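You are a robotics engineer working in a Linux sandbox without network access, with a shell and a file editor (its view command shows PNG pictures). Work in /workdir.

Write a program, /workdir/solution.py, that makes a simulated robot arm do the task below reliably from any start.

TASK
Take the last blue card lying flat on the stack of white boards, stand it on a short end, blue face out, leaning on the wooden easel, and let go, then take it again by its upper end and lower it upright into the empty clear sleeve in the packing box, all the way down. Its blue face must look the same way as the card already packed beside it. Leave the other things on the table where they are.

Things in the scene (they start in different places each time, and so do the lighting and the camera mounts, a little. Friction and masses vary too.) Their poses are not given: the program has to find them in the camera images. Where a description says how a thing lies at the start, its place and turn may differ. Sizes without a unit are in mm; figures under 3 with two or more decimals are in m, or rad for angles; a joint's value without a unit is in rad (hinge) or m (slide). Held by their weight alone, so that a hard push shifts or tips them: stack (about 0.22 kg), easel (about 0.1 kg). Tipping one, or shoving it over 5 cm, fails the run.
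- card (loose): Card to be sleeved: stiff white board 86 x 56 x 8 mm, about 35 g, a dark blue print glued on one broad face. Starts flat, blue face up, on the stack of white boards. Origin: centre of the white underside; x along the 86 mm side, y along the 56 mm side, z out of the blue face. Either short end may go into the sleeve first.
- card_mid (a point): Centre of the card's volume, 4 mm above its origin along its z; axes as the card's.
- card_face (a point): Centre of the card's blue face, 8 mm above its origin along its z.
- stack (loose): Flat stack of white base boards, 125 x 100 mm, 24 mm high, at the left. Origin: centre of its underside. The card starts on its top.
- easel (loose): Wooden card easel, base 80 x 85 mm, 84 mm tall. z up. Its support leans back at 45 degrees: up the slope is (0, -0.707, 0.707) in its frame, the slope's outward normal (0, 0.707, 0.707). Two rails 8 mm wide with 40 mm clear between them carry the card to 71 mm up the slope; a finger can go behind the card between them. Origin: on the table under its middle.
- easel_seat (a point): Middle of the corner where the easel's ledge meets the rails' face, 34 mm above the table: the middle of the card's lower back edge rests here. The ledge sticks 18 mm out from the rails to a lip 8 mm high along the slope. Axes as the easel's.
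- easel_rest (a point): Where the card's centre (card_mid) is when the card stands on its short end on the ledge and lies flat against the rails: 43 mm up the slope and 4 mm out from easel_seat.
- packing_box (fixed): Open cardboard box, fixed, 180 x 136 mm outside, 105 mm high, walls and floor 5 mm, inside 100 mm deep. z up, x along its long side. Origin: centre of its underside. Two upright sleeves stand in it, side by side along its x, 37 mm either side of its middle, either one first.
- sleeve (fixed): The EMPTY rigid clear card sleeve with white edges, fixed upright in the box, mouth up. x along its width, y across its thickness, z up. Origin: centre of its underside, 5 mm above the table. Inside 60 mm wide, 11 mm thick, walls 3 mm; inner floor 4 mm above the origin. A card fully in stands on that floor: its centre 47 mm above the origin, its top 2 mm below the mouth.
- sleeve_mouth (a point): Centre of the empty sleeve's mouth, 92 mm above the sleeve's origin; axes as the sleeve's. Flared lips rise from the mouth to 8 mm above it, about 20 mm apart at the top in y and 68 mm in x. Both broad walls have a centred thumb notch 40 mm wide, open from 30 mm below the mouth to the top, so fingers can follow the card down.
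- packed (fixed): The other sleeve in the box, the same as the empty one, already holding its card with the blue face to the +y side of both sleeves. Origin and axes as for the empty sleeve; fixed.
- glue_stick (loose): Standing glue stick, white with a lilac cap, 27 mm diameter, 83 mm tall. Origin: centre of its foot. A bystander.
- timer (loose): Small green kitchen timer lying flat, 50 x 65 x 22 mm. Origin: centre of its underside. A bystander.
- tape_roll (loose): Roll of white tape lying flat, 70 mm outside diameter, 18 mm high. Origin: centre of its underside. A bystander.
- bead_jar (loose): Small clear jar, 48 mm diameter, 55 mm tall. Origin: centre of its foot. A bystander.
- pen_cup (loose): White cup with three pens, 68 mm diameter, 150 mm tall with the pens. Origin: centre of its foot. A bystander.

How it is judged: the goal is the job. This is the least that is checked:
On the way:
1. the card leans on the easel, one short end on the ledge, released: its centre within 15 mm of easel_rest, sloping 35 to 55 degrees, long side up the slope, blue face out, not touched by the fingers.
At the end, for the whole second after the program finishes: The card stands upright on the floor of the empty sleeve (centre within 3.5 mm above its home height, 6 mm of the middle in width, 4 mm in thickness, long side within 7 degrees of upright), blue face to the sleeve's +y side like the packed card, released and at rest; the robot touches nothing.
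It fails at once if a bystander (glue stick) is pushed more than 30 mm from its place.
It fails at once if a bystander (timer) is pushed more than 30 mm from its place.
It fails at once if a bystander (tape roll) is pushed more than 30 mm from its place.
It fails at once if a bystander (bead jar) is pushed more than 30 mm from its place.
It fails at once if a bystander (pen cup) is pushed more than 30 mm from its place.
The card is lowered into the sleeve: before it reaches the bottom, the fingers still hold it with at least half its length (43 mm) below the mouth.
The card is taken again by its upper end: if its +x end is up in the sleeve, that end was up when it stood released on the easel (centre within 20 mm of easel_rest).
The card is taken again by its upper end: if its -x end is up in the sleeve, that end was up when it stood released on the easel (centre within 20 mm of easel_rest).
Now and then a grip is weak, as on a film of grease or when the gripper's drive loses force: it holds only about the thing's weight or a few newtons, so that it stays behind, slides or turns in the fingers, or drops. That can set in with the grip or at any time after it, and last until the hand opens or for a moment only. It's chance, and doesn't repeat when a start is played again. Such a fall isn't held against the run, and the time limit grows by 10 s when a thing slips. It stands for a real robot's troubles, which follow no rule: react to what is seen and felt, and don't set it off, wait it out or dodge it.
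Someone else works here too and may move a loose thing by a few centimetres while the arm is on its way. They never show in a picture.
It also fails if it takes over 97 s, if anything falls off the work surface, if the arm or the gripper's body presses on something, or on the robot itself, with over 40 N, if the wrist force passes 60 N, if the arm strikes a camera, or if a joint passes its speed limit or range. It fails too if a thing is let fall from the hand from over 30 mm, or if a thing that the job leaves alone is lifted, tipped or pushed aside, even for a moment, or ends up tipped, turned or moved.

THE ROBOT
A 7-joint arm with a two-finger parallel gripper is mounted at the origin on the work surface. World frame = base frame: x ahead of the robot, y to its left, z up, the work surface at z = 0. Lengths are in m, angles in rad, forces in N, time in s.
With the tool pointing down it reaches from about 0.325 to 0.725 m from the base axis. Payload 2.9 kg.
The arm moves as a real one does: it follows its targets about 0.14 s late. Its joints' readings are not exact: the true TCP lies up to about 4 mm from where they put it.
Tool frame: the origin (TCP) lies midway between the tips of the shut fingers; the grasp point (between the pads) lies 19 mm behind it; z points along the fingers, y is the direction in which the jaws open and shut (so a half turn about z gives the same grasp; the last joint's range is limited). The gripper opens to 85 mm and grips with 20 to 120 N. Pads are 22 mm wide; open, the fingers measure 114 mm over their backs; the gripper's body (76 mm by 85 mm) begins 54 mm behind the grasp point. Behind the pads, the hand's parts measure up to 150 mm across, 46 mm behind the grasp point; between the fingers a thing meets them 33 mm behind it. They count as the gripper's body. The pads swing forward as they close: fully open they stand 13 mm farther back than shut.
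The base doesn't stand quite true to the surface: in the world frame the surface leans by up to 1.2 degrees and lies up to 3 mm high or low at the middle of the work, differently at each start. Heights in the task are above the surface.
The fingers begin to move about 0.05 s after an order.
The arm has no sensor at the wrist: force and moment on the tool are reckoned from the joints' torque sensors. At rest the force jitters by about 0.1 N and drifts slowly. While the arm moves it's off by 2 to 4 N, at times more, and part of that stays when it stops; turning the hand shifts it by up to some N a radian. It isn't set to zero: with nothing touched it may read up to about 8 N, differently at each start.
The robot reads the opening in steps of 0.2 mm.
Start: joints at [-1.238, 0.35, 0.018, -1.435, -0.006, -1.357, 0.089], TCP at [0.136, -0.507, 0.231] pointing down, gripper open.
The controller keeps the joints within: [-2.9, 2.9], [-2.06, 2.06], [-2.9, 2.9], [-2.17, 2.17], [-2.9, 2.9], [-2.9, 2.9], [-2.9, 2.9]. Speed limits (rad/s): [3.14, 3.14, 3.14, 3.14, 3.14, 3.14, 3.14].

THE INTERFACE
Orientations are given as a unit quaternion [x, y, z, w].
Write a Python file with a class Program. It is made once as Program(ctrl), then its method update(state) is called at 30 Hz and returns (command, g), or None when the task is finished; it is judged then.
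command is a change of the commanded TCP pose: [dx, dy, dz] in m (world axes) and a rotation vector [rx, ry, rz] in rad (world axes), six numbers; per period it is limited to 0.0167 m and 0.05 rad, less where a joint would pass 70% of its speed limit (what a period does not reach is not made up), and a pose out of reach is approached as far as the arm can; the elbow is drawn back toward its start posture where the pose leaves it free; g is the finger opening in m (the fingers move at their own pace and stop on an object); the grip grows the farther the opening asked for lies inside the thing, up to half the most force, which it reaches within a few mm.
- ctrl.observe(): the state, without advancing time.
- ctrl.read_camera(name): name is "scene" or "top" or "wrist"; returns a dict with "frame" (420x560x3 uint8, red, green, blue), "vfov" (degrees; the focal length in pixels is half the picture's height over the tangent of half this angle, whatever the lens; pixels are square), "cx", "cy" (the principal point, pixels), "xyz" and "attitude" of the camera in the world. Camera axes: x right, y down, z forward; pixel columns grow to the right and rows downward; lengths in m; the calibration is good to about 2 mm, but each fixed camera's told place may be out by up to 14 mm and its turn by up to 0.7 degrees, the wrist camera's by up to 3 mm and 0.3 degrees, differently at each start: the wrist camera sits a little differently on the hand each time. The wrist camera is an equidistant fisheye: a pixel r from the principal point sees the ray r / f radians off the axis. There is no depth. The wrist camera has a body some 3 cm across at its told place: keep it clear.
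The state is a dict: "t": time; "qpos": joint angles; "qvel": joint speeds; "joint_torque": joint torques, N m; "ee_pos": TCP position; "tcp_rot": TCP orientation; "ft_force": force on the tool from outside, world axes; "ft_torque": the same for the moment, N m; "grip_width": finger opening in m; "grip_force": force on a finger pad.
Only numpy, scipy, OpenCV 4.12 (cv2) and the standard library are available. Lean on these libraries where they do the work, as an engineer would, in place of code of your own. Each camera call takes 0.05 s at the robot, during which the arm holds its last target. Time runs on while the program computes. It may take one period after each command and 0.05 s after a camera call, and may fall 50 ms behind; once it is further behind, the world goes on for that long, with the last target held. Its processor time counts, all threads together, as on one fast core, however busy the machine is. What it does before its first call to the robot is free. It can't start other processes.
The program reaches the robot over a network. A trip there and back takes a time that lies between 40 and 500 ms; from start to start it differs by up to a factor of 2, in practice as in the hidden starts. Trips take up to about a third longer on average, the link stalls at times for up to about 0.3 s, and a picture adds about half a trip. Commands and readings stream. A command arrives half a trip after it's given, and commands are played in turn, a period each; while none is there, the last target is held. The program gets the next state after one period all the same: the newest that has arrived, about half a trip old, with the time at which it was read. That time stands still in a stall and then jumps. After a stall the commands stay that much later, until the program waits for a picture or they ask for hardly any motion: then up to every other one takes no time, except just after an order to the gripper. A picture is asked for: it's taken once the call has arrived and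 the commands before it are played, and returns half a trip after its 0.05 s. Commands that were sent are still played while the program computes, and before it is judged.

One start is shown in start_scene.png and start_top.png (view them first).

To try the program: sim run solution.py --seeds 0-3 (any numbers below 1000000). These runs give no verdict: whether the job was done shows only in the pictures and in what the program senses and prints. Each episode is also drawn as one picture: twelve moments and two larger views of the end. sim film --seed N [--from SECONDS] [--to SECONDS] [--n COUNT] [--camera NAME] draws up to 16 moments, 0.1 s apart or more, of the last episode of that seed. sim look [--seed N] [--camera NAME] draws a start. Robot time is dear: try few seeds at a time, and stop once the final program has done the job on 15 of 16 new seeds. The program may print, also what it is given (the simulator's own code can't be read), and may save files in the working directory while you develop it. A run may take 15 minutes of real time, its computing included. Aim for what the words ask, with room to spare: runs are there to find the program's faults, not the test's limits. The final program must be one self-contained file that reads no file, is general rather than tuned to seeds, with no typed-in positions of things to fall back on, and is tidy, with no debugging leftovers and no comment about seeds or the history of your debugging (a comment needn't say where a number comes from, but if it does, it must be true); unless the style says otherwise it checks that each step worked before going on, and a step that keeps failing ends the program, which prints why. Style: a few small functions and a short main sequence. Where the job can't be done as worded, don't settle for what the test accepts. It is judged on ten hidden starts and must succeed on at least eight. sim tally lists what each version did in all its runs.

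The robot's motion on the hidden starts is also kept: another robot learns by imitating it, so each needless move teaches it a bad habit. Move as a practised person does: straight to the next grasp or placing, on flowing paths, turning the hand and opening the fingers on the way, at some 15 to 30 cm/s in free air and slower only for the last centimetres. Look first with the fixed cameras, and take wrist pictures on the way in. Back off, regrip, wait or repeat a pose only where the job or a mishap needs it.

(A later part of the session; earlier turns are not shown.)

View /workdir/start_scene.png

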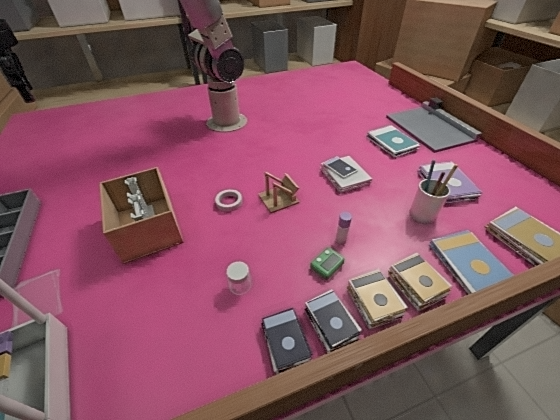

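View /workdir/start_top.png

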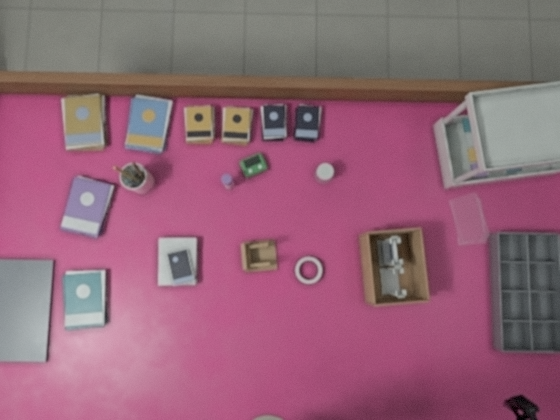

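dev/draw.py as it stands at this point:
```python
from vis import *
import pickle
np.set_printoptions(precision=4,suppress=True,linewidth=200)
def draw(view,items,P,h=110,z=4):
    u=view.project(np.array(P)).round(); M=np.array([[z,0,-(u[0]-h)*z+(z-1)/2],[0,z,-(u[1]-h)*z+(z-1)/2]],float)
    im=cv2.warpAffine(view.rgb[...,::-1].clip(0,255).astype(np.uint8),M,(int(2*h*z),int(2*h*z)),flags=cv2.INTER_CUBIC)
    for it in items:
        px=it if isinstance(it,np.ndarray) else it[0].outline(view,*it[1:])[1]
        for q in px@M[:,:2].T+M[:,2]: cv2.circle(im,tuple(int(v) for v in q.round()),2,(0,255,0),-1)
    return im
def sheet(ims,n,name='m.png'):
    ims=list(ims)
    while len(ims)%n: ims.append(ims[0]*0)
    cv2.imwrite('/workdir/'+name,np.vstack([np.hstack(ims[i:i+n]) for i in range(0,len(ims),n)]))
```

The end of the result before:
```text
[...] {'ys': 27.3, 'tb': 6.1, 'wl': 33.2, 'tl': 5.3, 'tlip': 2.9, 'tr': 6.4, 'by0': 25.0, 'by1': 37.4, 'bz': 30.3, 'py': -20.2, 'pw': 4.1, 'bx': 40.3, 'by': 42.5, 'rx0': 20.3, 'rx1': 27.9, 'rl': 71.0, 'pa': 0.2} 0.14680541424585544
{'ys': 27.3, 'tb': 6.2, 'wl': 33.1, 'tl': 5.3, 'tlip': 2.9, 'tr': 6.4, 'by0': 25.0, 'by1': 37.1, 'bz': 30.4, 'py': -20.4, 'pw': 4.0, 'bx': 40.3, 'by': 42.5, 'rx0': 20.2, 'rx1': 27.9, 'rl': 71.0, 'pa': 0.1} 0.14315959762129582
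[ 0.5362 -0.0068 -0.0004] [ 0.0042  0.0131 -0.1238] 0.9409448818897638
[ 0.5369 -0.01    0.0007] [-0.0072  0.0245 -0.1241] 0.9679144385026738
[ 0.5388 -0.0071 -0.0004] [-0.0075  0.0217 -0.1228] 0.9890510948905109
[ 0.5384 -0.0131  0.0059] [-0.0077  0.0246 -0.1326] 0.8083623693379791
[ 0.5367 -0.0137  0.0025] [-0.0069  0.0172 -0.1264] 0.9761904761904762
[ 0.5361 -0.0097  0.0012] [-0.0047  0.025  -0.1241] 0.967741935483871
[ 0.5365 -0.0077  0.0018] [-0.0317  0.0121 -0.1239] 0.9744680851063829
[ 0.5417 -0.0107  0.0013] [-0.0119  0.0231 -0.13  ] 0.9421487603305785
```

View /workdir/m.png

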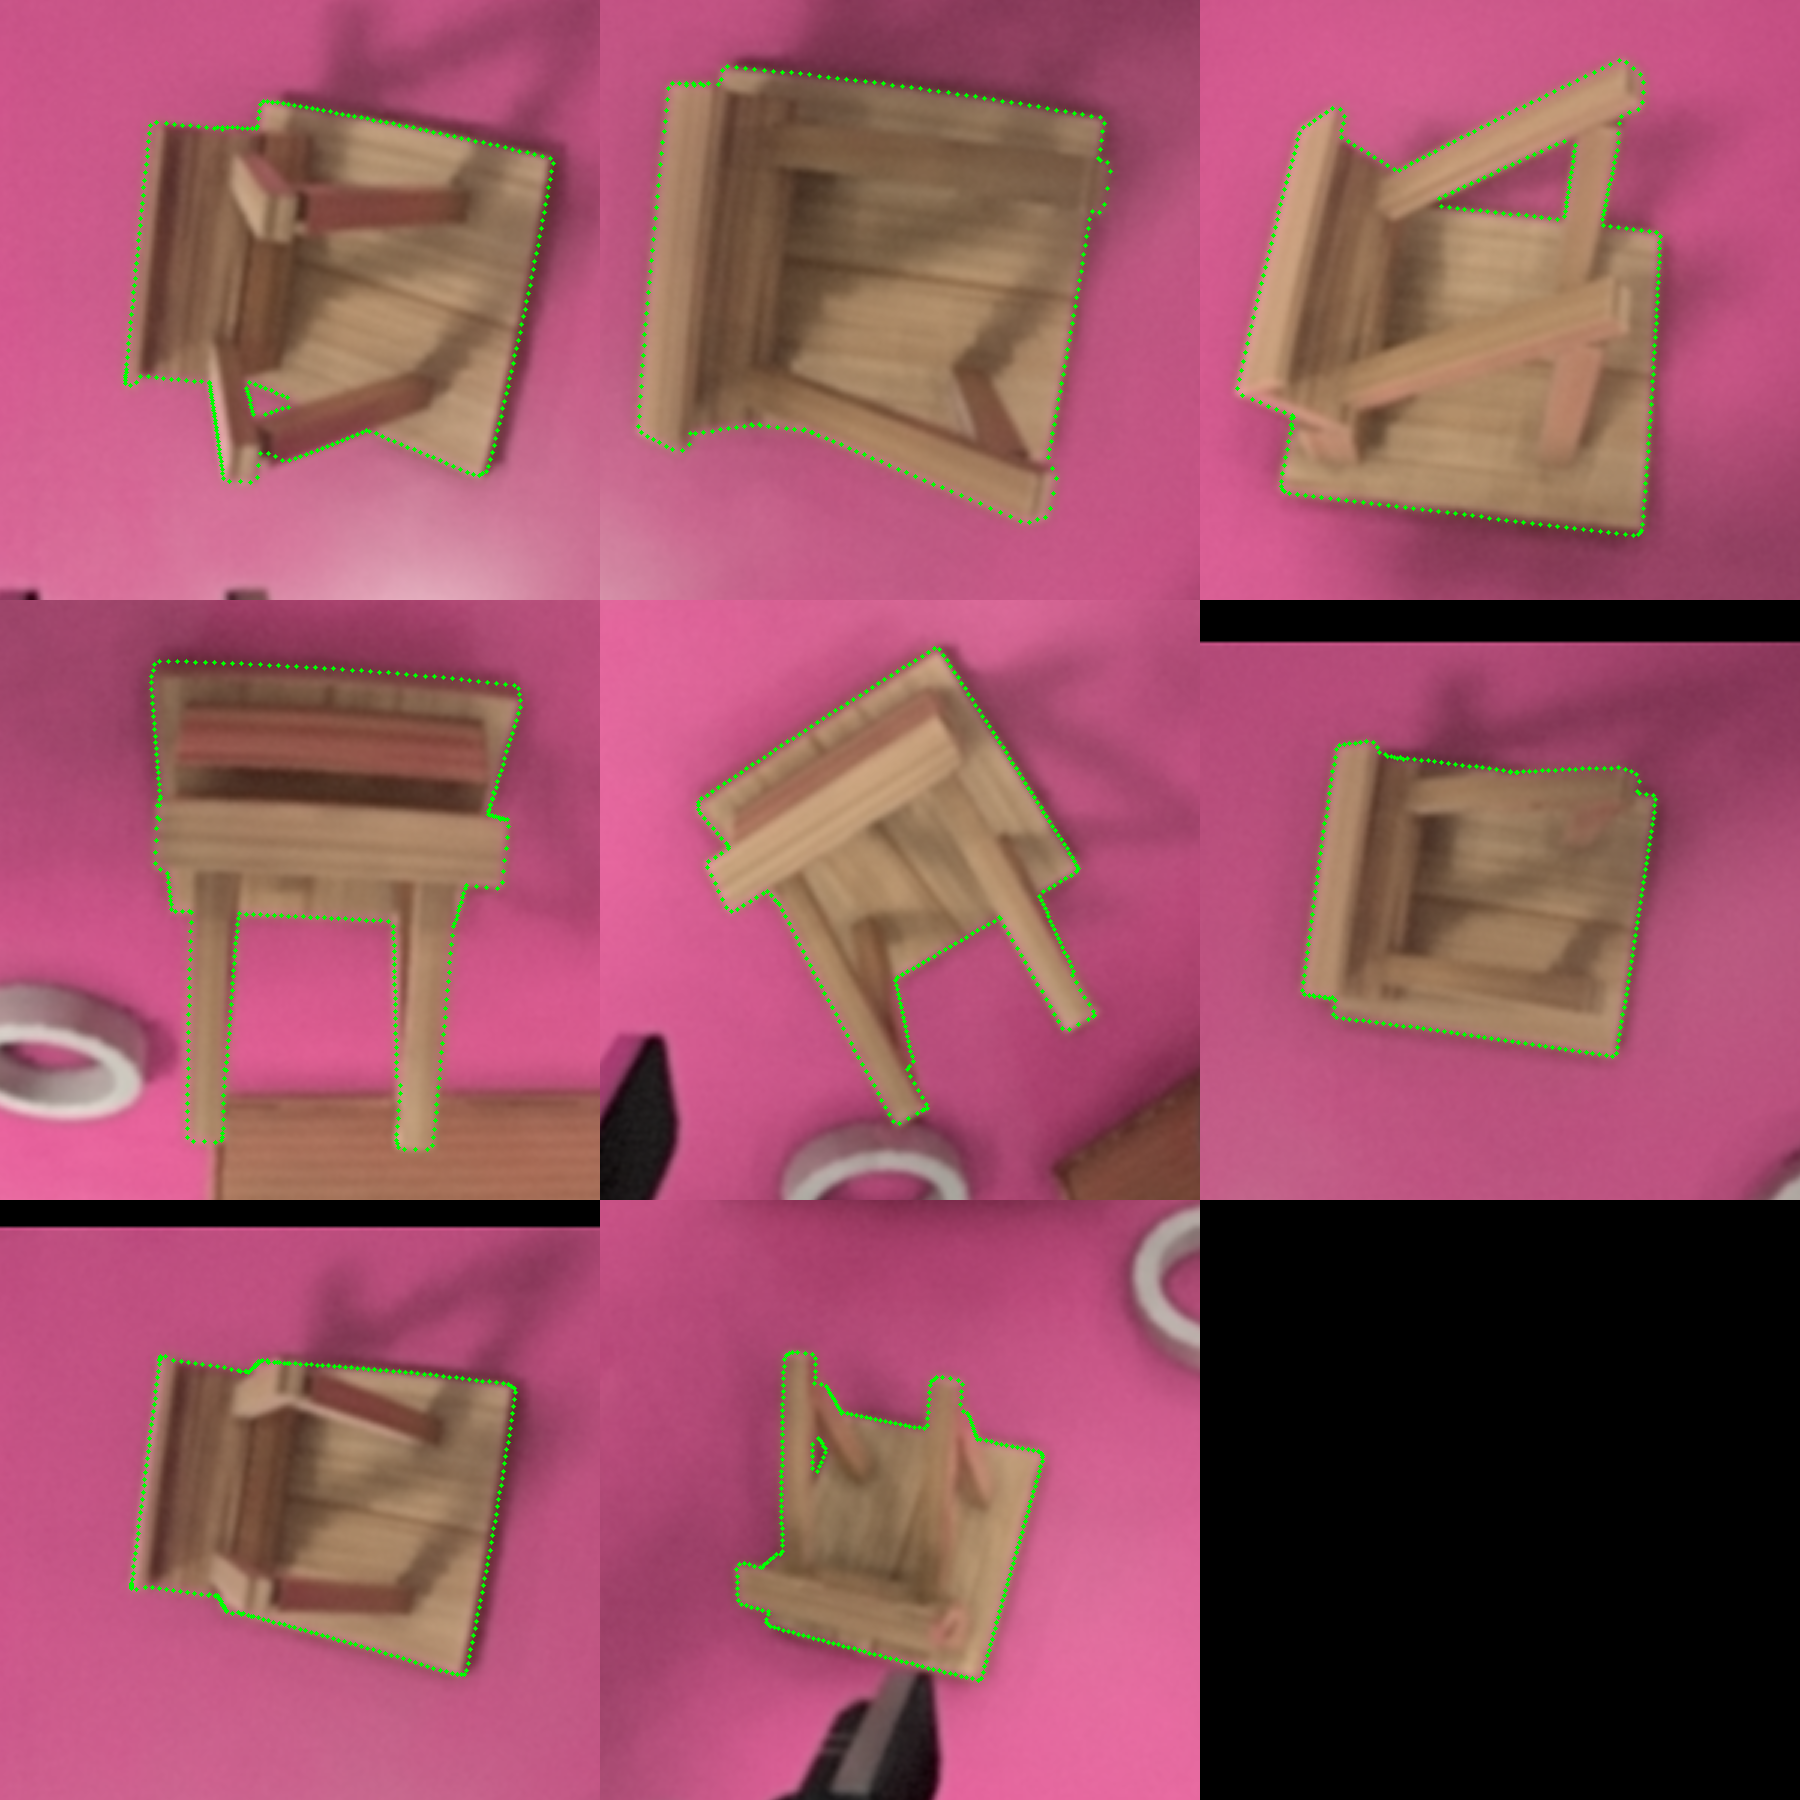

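```bash
cd /workdir/dev; cat > em3.py <<'E'
from draw import *
log,pics=pickle.load(open('/workdir/dev/d/ex1.pkl','rb'))
V=[View(p,True) for n,p,s in pics]; S=[s for n,p,s in pics]
log,pics=pickle.load(open('/workdir/dev/d/ex0.pkl','rb'))
V0=[View(p,n=='wrist') for n,p,s in pics]; S0=[s for n,p,s in pics]
sl=np.array([.005,.005,.005,.02,.02,.05])
BOX=Shape([block((-90,90),(-68,68),(0,105))],(0,1,-1),.005)
ims=[]
def lips(T):
    P=[]
    for c in (-37,37):
        P+=[(c+x,y,105) for x in (-30,-25,-20,20,25,30) for y in (-10,10)]+[(c+x,y,105) for x in (-34,34) for y in (-5,0,5)]+[(c+x,y,95) for x in (-28,0,28) for y in (-4,4)]
    return apply(T,np.array(P)*MM)
for v in V[:2]+V0[3:5]:
    T,q=fit(v,BOX,pose((.568,-.245,0),(0,0,0)),sl*3,reaches=(16,12,8,4,2,2)); print(T[:3,3],Rotation.from_matrix(T[:3,:3]).as_rotvec(),q)
    ims.append(draw(v,[(BOX,T),v.project(lips(T))],T[:3,3]+[0,0,.1],150,3))
ims=ims[:2]
for v in (V[7],V0[8]):
  for a,b in ((41,26),(41.25,26.25),(41.5,26.5)):
    C=Shape([block((-a,a),(-b,b),(8,8))],(-.5,-.5,.5))
    T,q=fit(v,C,pose((.501,.339,.024),(0,0,.1)),sl*[3,3,3,3,3,4],reaches=(12,8,4,2,2)); print(T[:3,3],Rotation.from_matrix(T[:3,:3]).as_rotvec(),q)
  ST=Shape([block((-62.5,62.5),(-50,50),(0,24))],(0,1,0))
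  T2,q=fit(v,ST,pose((.501,.339,.0),(0,0,.15)),sl*[3,3,3,3,3,4],reaches=(12,8,4,2,2)); print('stack',T2[:3,3],Rotation.from_matrix(T2[:3,:3]).as_rotvec(),q)
  ims.append(draw(v,[(C,T),(ST,T2),(Shape([block((-43,43),(-28,28),(0,8))],(0,0,0)),T)],T[:3,3],100,4.5))
sheet(ims,2)
ims=[]
for v,s in ((V0[2],S0[2]),(V[0],S[0])):
    w=s['grip_width']*1e3; back=13 if w>50 else 0
    H=quat_pose(s['ee_pos'],s['tcp_rot'])
    P=Shape([block((-11,11),(k*w/2,k*(w/2+7.5)),(-back-37.5,-back)) for k in (-1,1)],(-1,0,0),.002)
    for k in (-1,1): ims.append(draw(v,[(P,H)],apply(H,[0,k*w/2*MM,-back*MM-.01]),50,8))
sheet(ims,2,'m2.png')
E
python3 em3.py
```

View /workdir/m.png

View /workdir/m2.png

```text
[ 0.5671 -0.2436 -0.0013] [-0.0062  0.0268 -0.0191] 0.9126984126984127
[ 0.5671 -0.2437 -0.001 ] [-0.0034  0.0281 -0.0192] 0.9285714285714286
[ 0.5666 -0.242  -0.002 ] [ 0.0038  0.0263 -0.0208] 0.9659090909090909
[ 0.5673 -0.2428 -0.0017] [-0.0044  0.0263 -0.0206] 0.9512195121951219
[0.4991 0.3402 0.0243] [-0.0344  0.0314  0.1559] 0.9204545454545454
[0.4986 0.3403 0.0227] [-0.0428  0.032   0.1549] 0.9318181818181818
[0.4982 0.3403 0.0211] [-0.0529  0.034   0.1562] 0.9090909090909091
stack [ 0.5036  0.3434 -0.0053] [-0.0298  0.0152  0.1894] 0.9527027027027027
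[0.4985 0.3403 0.0236] [-0.0402  0.0187  0.1529] 0.9318181818181818
[0.4984 0.3406 0.0222] [-0.0506  0.014   0.1524] 0.9318181818181818
[0.4982 0.3409 0.0205] [-0.0585  0.0115  0.1521] 0.9318181818181818
stack [ 0.5038  0.3464 -0.0065] [ 0.001  -0.0032  0.1878] 0.7926829268292683
```

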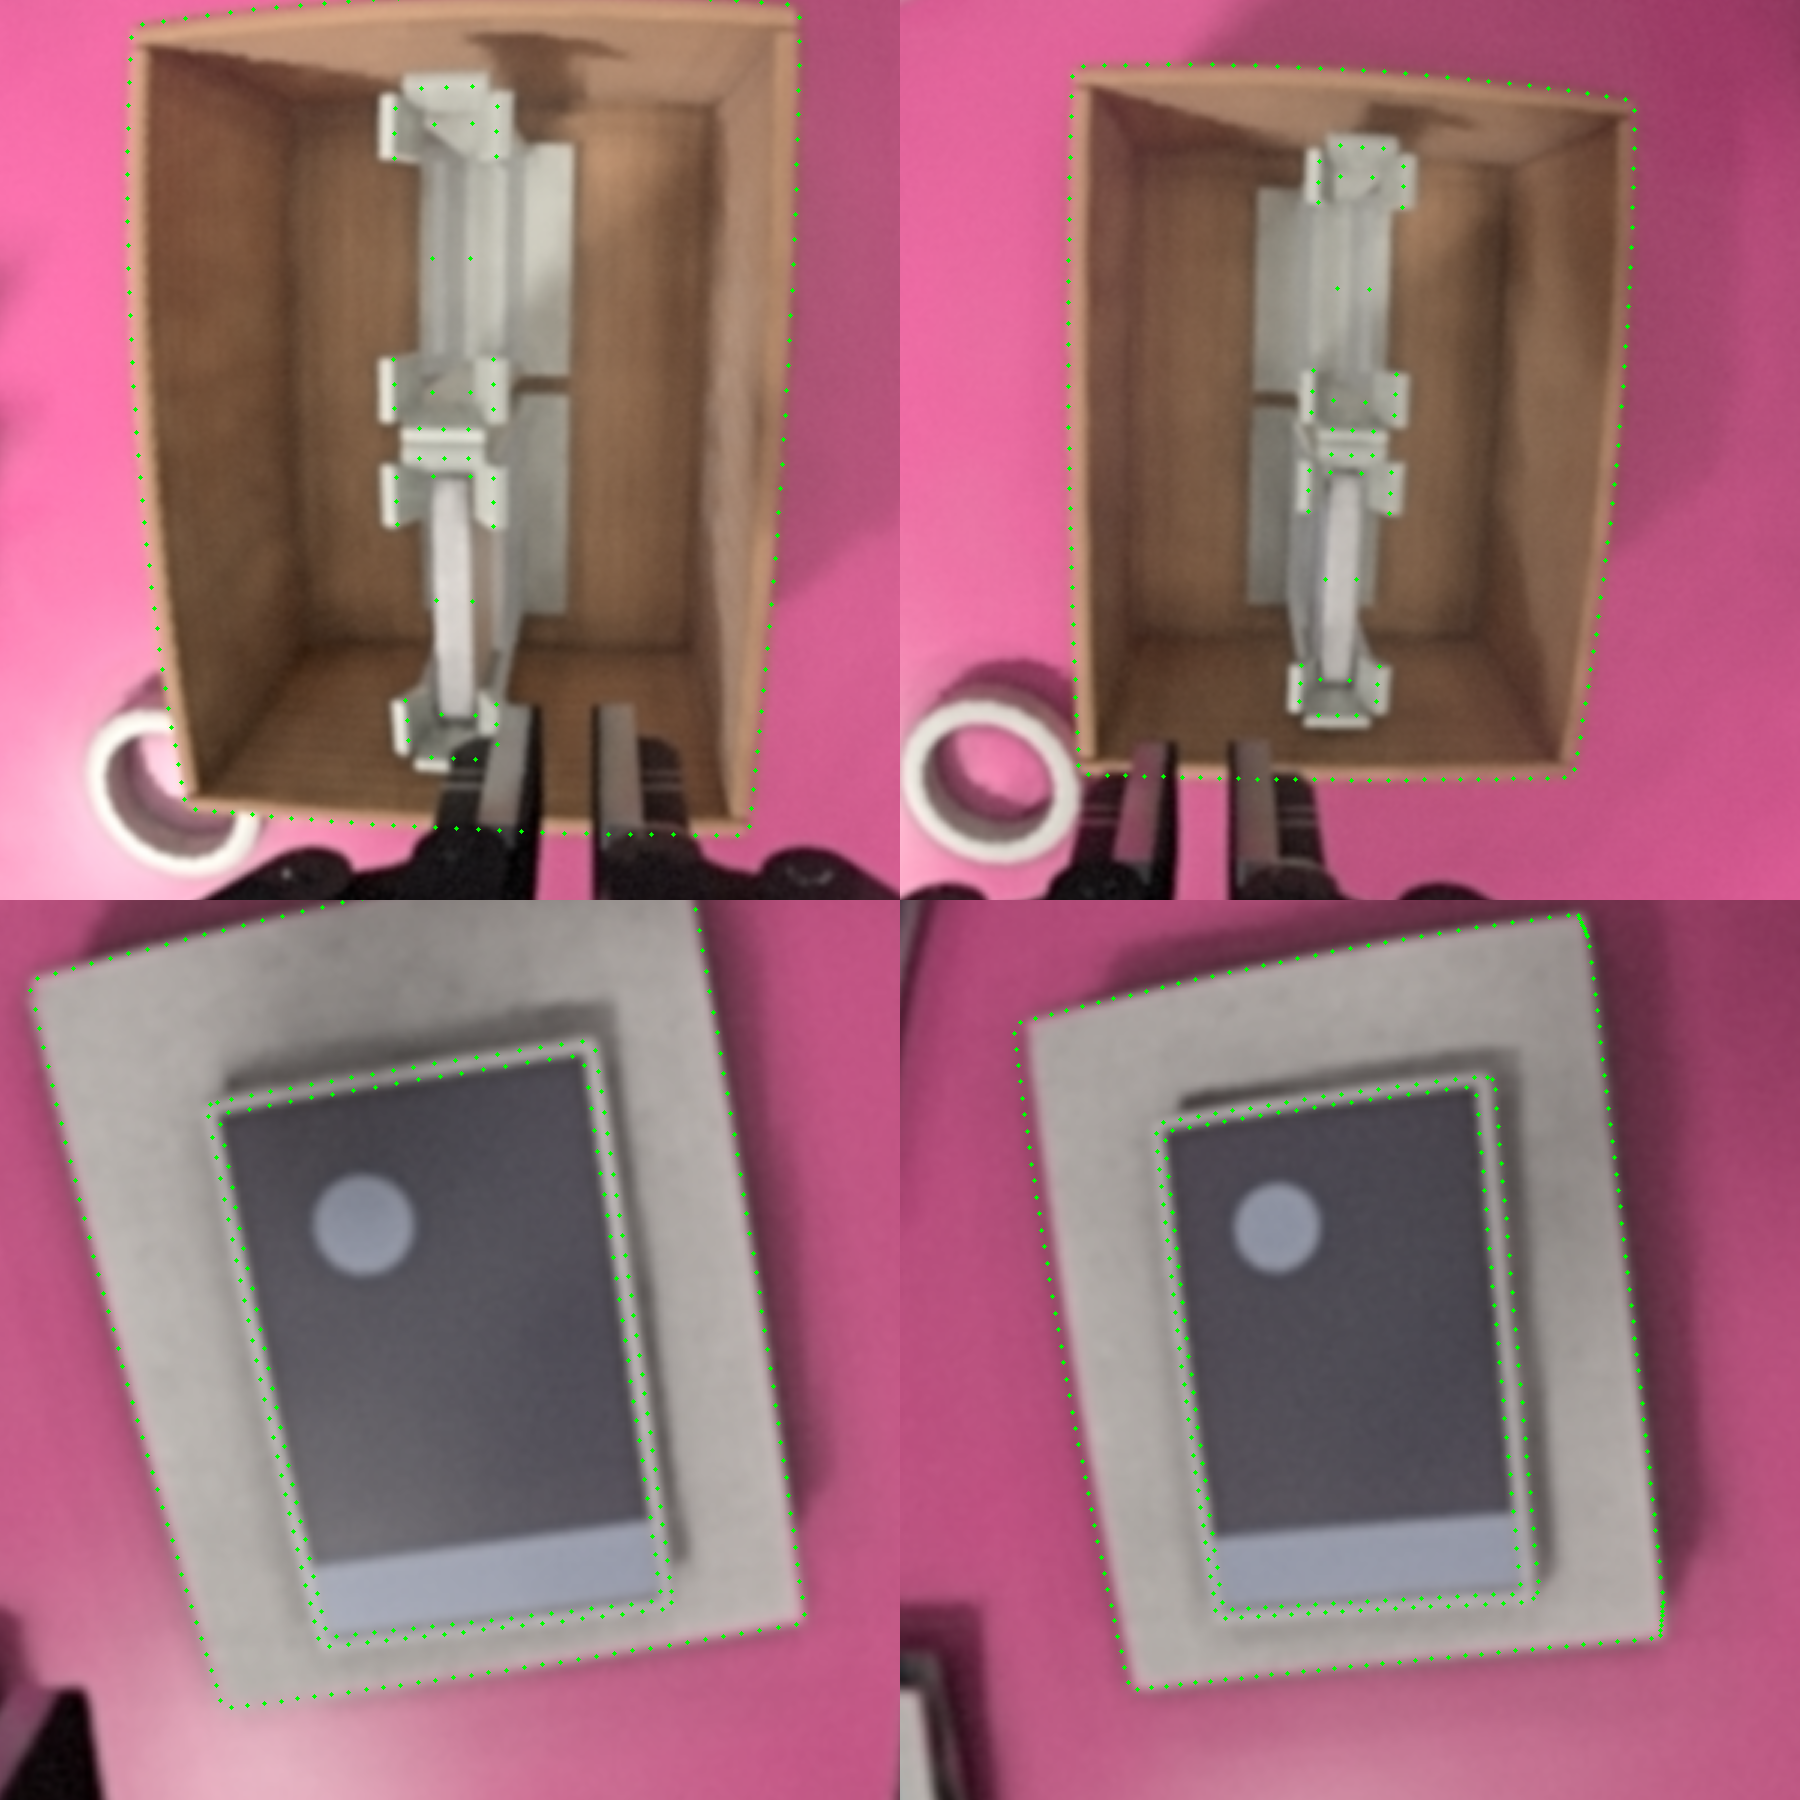

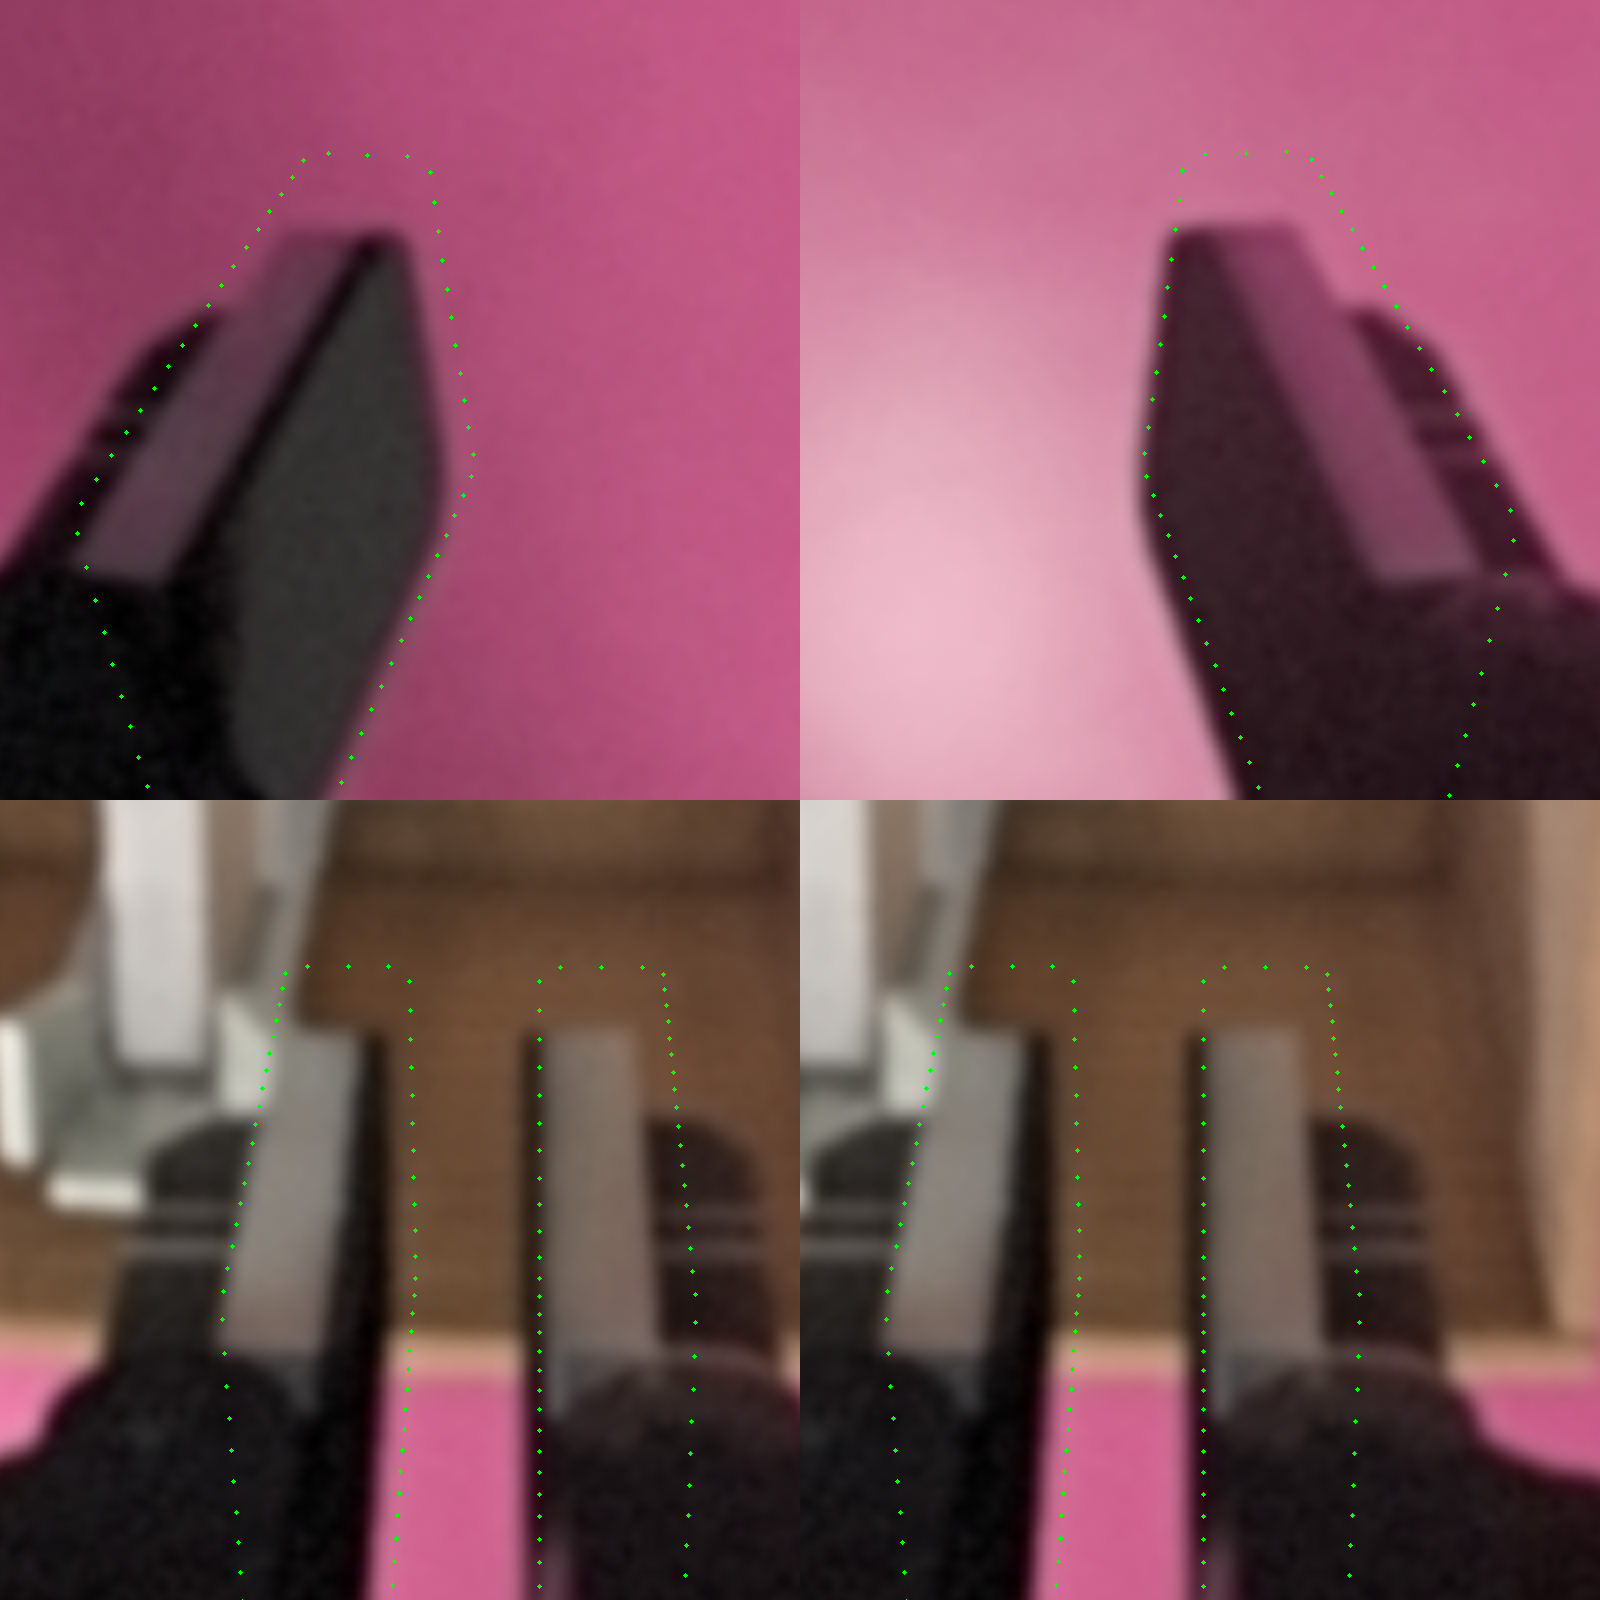

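```bash
cd /workdir/dev; cat > em4.py <<'E'
from draw import *
log,pics=pickle.load(open('/workdir/dev/d/ex1.pkl','rb'))
l0,p0=pickle.load(open('/workdir/dev/d/ex0.pkl','rb'))
M=np.mean([inv(quat_pose(s['ee_pos'],s['tcp_rot']))@quat_pose(p['xyz'],p['attitude']) for n,p,s in pics[2:5]],0)
def back(w): return (np.sqrt(57.15**2-4.9**2)-np.sqrt(57.15**2-(w/2-4.9)**2))*13/13.9
ims=[]
for n,p,s in [p0[2],p0[4],p0[5],p0[6],p0[7],pics[1],pics[2],pics[3],pics[4],pics[5]]:
    v=View(p,True); v.pose=M; w=s['grip_width']*1e3; b=back(w); out=[]
    for g in (0,.4):
        P=Shape([block((-11,11),(k*(w/2+g),k*(w/2+7.5)),(-b-25,-b)) for k in (-1,1)],(-1,0,0),.001)
        bl=[block((-15,15),(k*(w/2+6),k*80),(-60,5)) for k in (-1,1)]+[block((-15,15),(-80,80),(-60,-b-23))]
        T,q=fit(v,P,np.eye(4),np.array([.003,.003,.003,.003,.003,.003]),bl,reaches=(12,8,4,2,2))
        out+=[T[:3,3]*1e3,Rotation.from_matrix(T[:3,:3]).as_rotvec(),round(q,2)]
    print(round(w),round(b,1),*out)
    ims.append(draw(v,[(P,T,bl)],[0,0,-.01],120,2.5)[200:500])
sheet(ims,3)
E
python3 em4.py
```

View /workdir/m.png

```text
85 13.1 [0. 0. 0.] [0. 0. 0.] 0.0 [0. 0. 0.] [0. 0. 0.] 0.0
8 -0.2 [-3.5203 -1.0048 -2.249 ] [ 0.0001  0.     -0.0001] 1.0 [-4.015  -1.2869 -1.2909] [ 0.      0.     -0.0002] 1.0
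85 13.0 [0. 0. 0.] [0. 0. 0.] 0.0 [0. 0. 0.] [0. 0. 0.] 0.0
30 0.6 [-2.8917 -1.0419 -3.5607] [ 0.0002  0.     -0.0003] 1.0 [-4.1276 -1.1316 -1.1173] [ 0.0001  0.     -0.0003] 1.0
56 4.4 [-3.4716 -1.1161 -2.472 ] [ 0.0001  0.     -0.0003] 1.0 [-4.2329 -1.1856 -0.8357] [ 0.0001  0.     -0.0002] 1.0
8 -0.2 [-3.3528 -1.1955 -2.3591] [ 0.  0. -0.] 0.71 [-3.7516 -1.4894 -1.5122] [-0.  0. -0.] 0.57
30 0.6 [-2.8967 -1.0455 -3.4804] [ 0.0002  0.     -0.0003] 1.0 [-3.7389 -1.0012 -1.8085] [ 0.0001  0.     -0.0003] 1.0
85 13.0 [0. 0. 0.] [0. 0. 0.] 0.0 [0. 0. 0.] [0. 0. 0.] 0.0
85 13.0 [0. 0. 0.] [0. 0. 0.] 0.0 [0. 0. 0.] [0. 0. 0.] 0.0
56 4.4 [-3.2642 -1.1765 -2.8089] [ 0.0001  0.     -0.0002] 1.0 [-4.004  -1.2276 -1.3451] [ 0.0001  0.     -0.0002] 1.0
```

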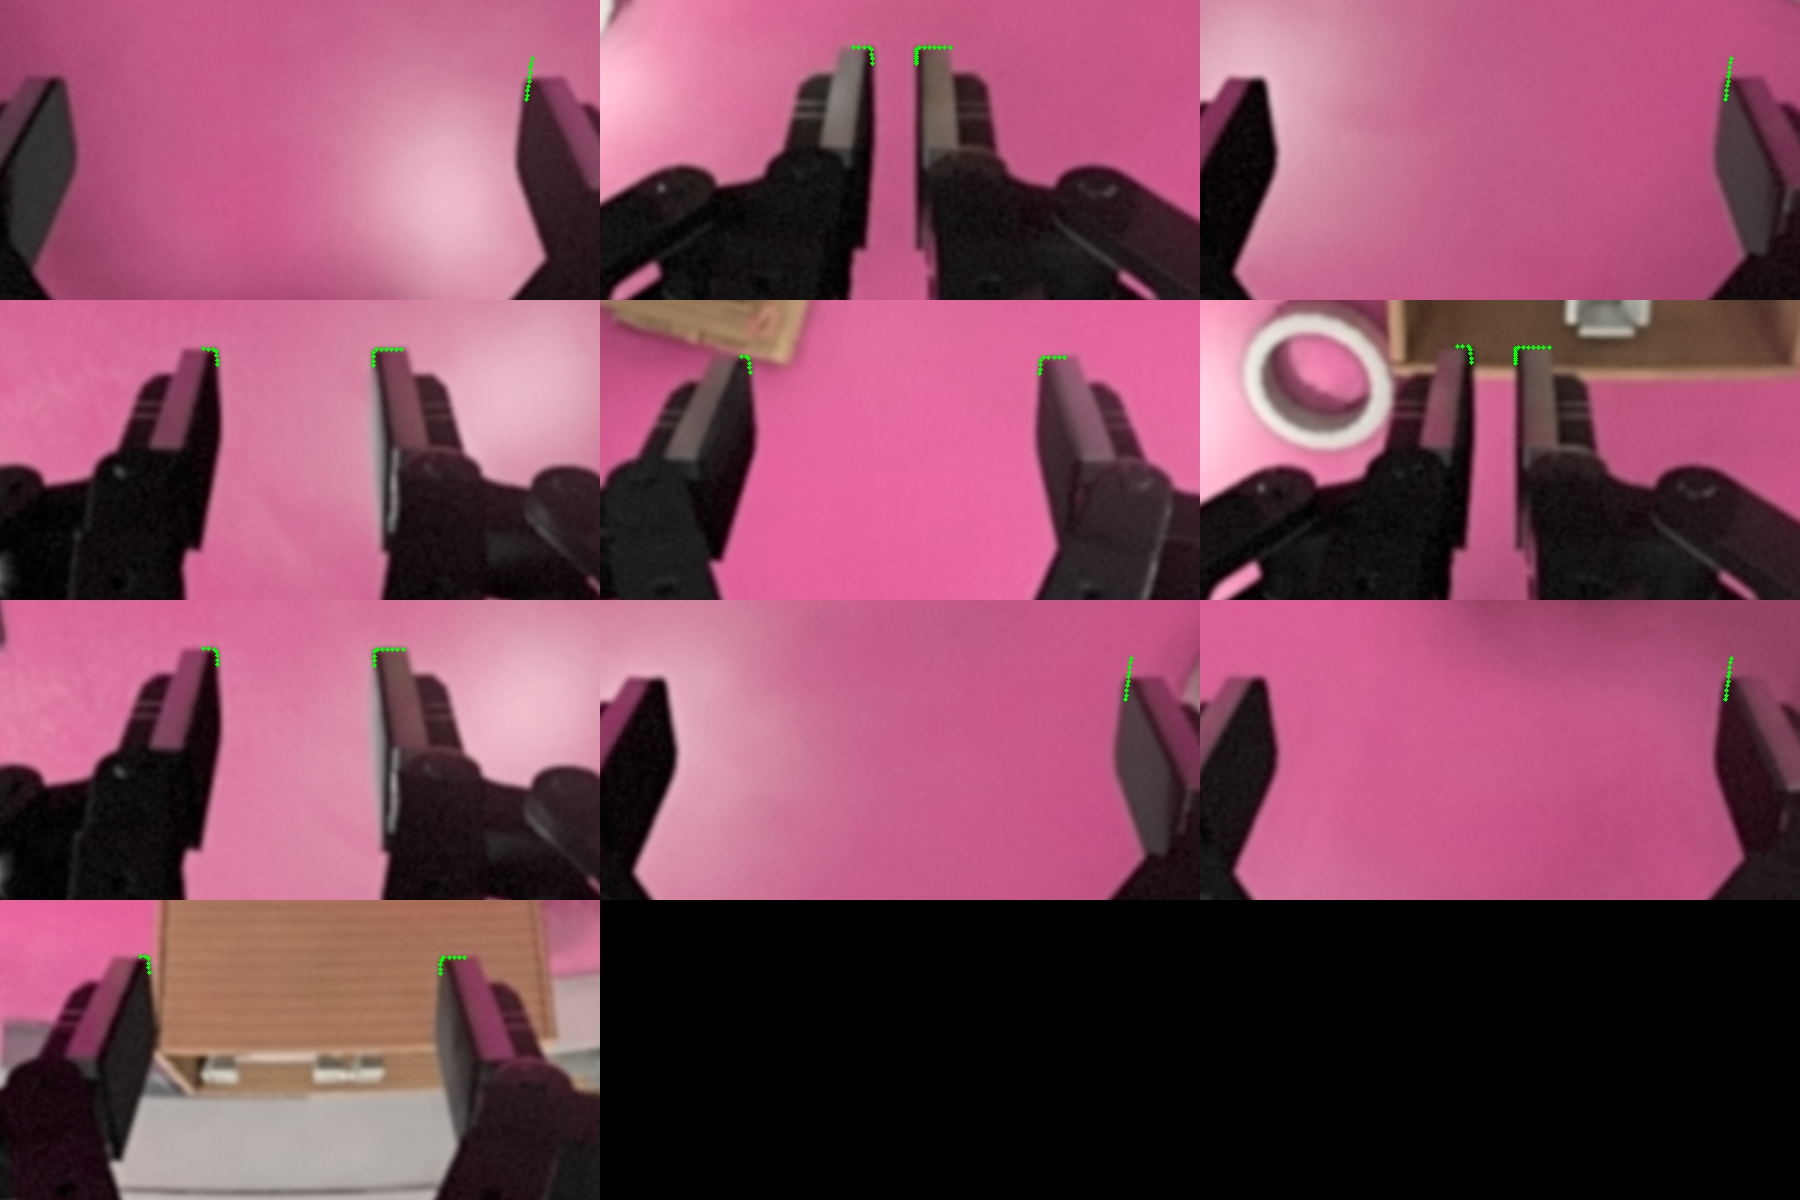

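```bash
cd /workdir/dev; python3 - <<'E'
s=open('em4.py').read()
a=s.index("        bl=["); b=s.index("        T,q")
s=s[:a]+"        bl=[]; p=P.edges[0]; P.edges=P.edges[:,(np.abs(p[:,1])<(w/2+6)*MM)&(p[:,2]>(-b-22)*MM)]\n"+s[b:]
s=s.replace("(0,.4)","(0,.2,.4)").replace(",Rotation.from_matrix(T[:3,:3]).as_rotvec()","")
open('em4.py','w').write(s)
E
python3 em4.py
```

View /workdir/m.png

```text
85 13.1 [-1.1158 -1.004  -2.1038] 0.84 [-1.5423 -1.0286 -1.5713] 0.84 [-1.9786 -1.0421 -0.9524] 0.84
8 -0.2 [-2.9455 -1.4241 -3.3358] 1.0 [-2.8632 -1.2152 -3.4794] 1.0 [-4.7513 -1.3539  0.1171] 1.0
85 13.0 [-0.9133 -1.1569 -2.4371] 0.83 [-1.368  -1.1818 -1.8394] 0.83 [-1.7876 -1.2007 -1.2302] 0.83
30 0.6 [-0.2439 -0.4582 -8.5087] 0.48 [-0.7722 -0.4062 -7.4658] 0.53 [-1.2388 -0.3495 -6.6044] 0.65
56 4.4 [-0.5819 -1.0791 -2.5759] 0.83 [-1.2281 -1.1233 -1.6628] 0.84 [-1.9641 -1.1489 -0.7636] 0.84
8 -0.2 [-2.6302 -1.4028 -3.4121] 0.87 [-0.5718 -1.2438 -1.5531] 0.76 [-4.3576 -1.3218 -0.1948] 0.9
30 0.6 [-0.112  -0.4283 -8.7203] 0.53 [-0.8099 -0.4169 -7.3976] 0.53 [-1.3753 -0.4162 -6.2271] 0.66
85 13.0 [-0.917  -1.1782 -2.3936] 0.82 [-1.3379 -1.203  -1.7533] 0.82 [-1.7751 -1.2267 -1.2004] 0.83
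85 13.0 [-1.2093 -1.097  -2.2901] 0.83 [-1.6563 -1.1225 -1.6687] 0.85 [-2.058  -1.149  -1.0861] 0.85
56 4.4 [-0.8491 -1.0918 -2.6774] 0.82 [-1.5093 -1.1167 -1.7519] 0.82 [-2.1751 -1.153  -0.8595] 0.82
```

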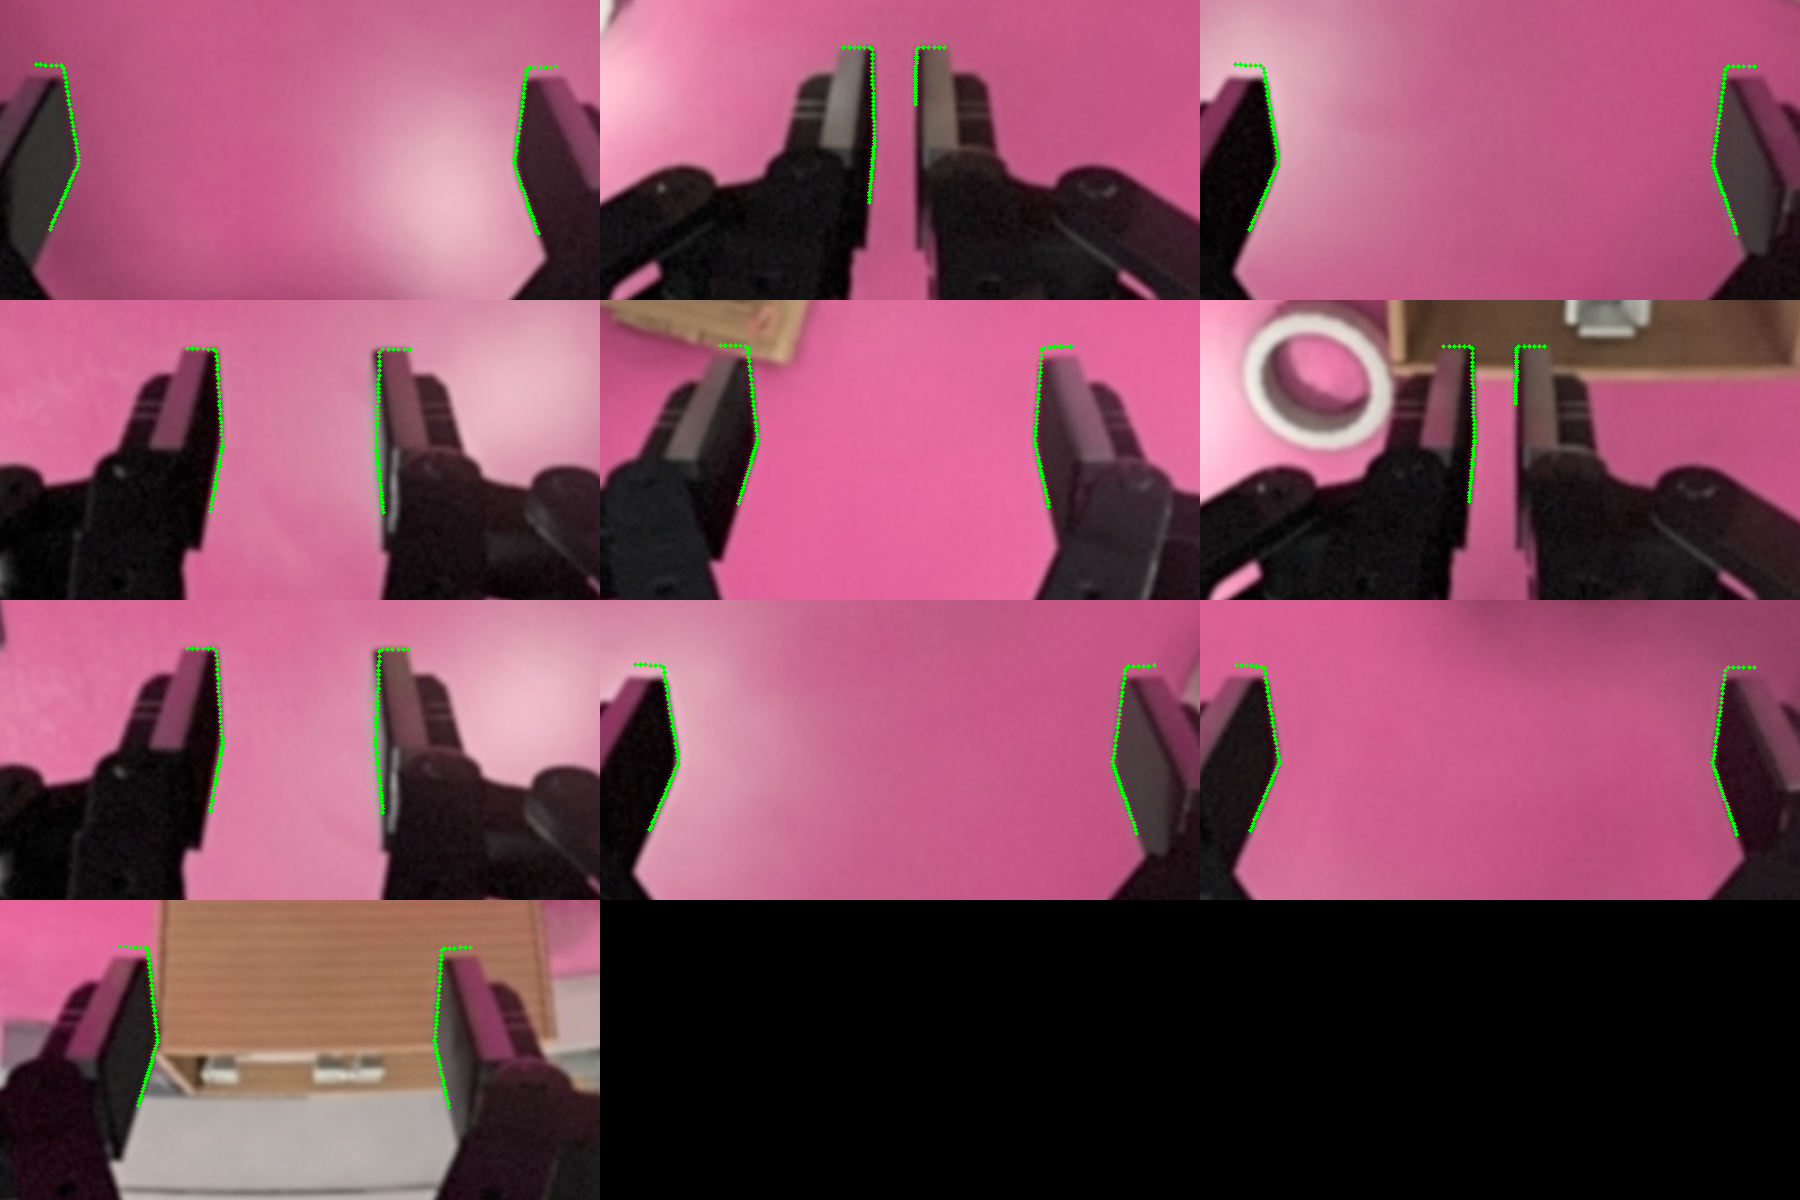

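```bash
cd /workdir/dev; cat > em5.py <<'E'
from draw import *
log,pics=pickle.load(open('/workdir/dev/d/ex1.pkl','rb'))
l0,p0=pickle.load(open('/workdir/dev/d/ex0.pkl','rb'))
M=np.mean([inv(quat_pose(s['ee_pos'],s['tcp_rot']))@quat_pose(p['xyz'],p['attitude']) for n,p,s in pics[2:5]],0)
def back(w): return (np.sqrt(57.15**2-4.9**2)-np.sqrt(57.15**2-(w/2-4.9)**2))*13/13.9
T=pose((-.004,-.0011,-.001))
for n,p,s in [p0[2],p0[4],p0[5],p0[6],p0[7],pics[2],pics[3],pics[4],pics[5]]:
    v=View(p,True); v.pose=M; w=s['grip_width']*1e3; b=back(w); out=[]
    P=Shape([block((-11,11),(k*(w/2),k*(w/2+7.5)),(-b-37,-b)) for k in (-1,1)],(-1,0,0),.0025)
    q=P.edges[0]; P.edges=P.edges[:,(np.abs(q[:,1])<(w/2+6)*MM)&(q[:,2]>(-b-30)*MM)]
    pts,px,n=P.outline(v,T); sh,st=find_edges(v,P.colour,px,n,4)
    print(round(w,1))
    for k in (-1,1):
        m=np.sign(pts[:,1])==k
        top=m&(pts[:,0]>.0109)&(np.abs(pts[:,2]+b*MM)<1e-5); tip=m&(np.abs(pts[:,0])<.0109); far=m&(pts[:,0]<-.0109)
        print('  ',sh[top].round(1),sh[tip].round(1),sh[far].round(1))
E
python3 em5.py
```

```text
85.3
   [-1.6 -1. ] [-2.5 -1.  -0.8 -0.5 -0.5 -0.6 -0.8 -1. ] [-3.  -2.6 -2.3 -2.5 -2.3 -2.5 -2.7 -2.5 -2.3 -2.1 -2.5]
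   [-0.9 -0.2] [-1.8 -1.3 -1.  -0.7 -0.8 -0.8 -0.6 -0.9] [ 0.7 -2.9 -3.  -2.6 -2.6 -2.6 -2.4 -2.4 -2.4 -2.4 -2.6]
8.0
   [-0.6 -0.5] [-1.1 -1.  -0.8 -0.7 -0.7 -1.  -0.8 -0.9] [-1.1 -1.4 -1.3 -1.  -1.3 -1.4 -1.1 -1.1 -1.4 -1.4 -1.1]
   [-0.6 -0.1] [] []
85.0
   [-1.7 -1.9] [-3.  -1.2 -1.4 -1.4 -1.3 -1.1 -1.2 -1.5] [-3.  -3.  -2.5 -3.  -2.7 -2.9 -2.6 -2.4 -2.5 -2.5 -3. ]
   [-0.4 -0.4] [-2.  -0.9 -0.5 -0.8 -0.5 -0.4 -0.1 -0.7] [ 0.8 -3.  -2.8 -2.8 -2.4 -2.6 -2.6 -2.5 -2.5 -2.6 -2.4]
30.0
   [-0.6 -0.7] [-1.5 -1.4 -0.9 -0.8 -0.7 -0.9 -0.9 -0.7] [-1.6 -1.7 -1.9 -1.6 -1.8 -1.9 -1.5 -1.7 -1.7 -1.8 -1.7]
   [-0.5 -0.3] [-3.5 -4.5 -4.  -4.  -3.4 -2.5 -1.4 -0.6] [-2.5 -2.6 -3.1 -3.6 -3.9 -4.2 -4.5 -2.2 -2.5 -2.9 -3. ]
55.9
   [-0.2 -0.8] [-2.  -1.4 -1.  -0.7 -0.9 -0.6 -0.7 -0.7] [-2.2 -2.5 -2.3 -2.3 -2.5 -2.1 -2.4 -2.2 -2.1 -2.  -2. ]
   [-0.5  0.1] [-1.3 -0.7 -0.6 -0.5 -0.6 -0.4 -0.5 -0.5] [-2.1 -1.7 -1.8 -1.9 -1.9 -1.8 -2.  -1.8 -1.6 -1.8 -1.7]
30.0
   [-0.6 -0.7] [-1.5 -1.3 -0.9 -0.7 -0.7 -1.1 -0.9 -0.7] [-1.6 -1.7 -1.9 -1.6 -2.  -1.8 -1.5 -1.7 -1.7 -2.  -1.7]
   [-0.5 -0.1] [-3.  -4.5 -4.5 -4.1 -3.6 -2.6 -1.6 -0.8] [-2.5 -2.6 -3.1 -3.5 -3.8 -4.2 -4.5 -4.5 -2.5 -2.5 -2.8]
85.0
   [-1.7 -1.8] [-3.  -1.2 -1.4 -1.4 -1.3 -1.1 -1.1 -1.5] [-3.  -2.9 -2.6 -3.  -2.7 -3.  -2.7 -2.6 -2.8 -2.6 -3. ]
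   [-0.3 -0.4] [-2.  -0.9 -0.5 -0.8 -0.5 -0.4 -0.2 -0.5] [ 1.  -3.  -2.6 -2.7 -3.  -2.5 -2.6 -2.5 -2.5 -2.5 -2.4]
85.0
   [-1.5 -1.3] [-2.3 -1.  -0.8 -0.7 -0.9 -1.  -0.9 -1.4] [-2.8 -2.4 -2.5 -2.3 -2.6 -2.5 -2.5 -2.1 -2.2 -2.5 -3. ]
   [-0.7 -0.3] [-2.  -1.  -0.6 -0.9 -0.5 -0.5 -0.2 -0.6] [ 0.8 -2.3 -2.6 -2.6 -2.4 -2.2 -2.4 -2.4 -2.5 -2.5 -2.5]
55.9
   [-1.  -1.2] [-0.9  0.4 -0.9 -1.5 -1.  -1.3 -0.9 -1.3] [-2.2 -2.3 -2.2 -2.4 -2.2 -1.9 -1.9 -1.9 -2.  -1.8 -2. ]
   [-0.6 -0.2] [-1.3 -0.5 -0.4 -0.  -0.4 -0.2 -0.2 -0.8] [-2.4 -1.7 -1.8 -1.8 -1.8 -1.8 -1.8 -2.  -1.6 -1.7 -1.7]
```

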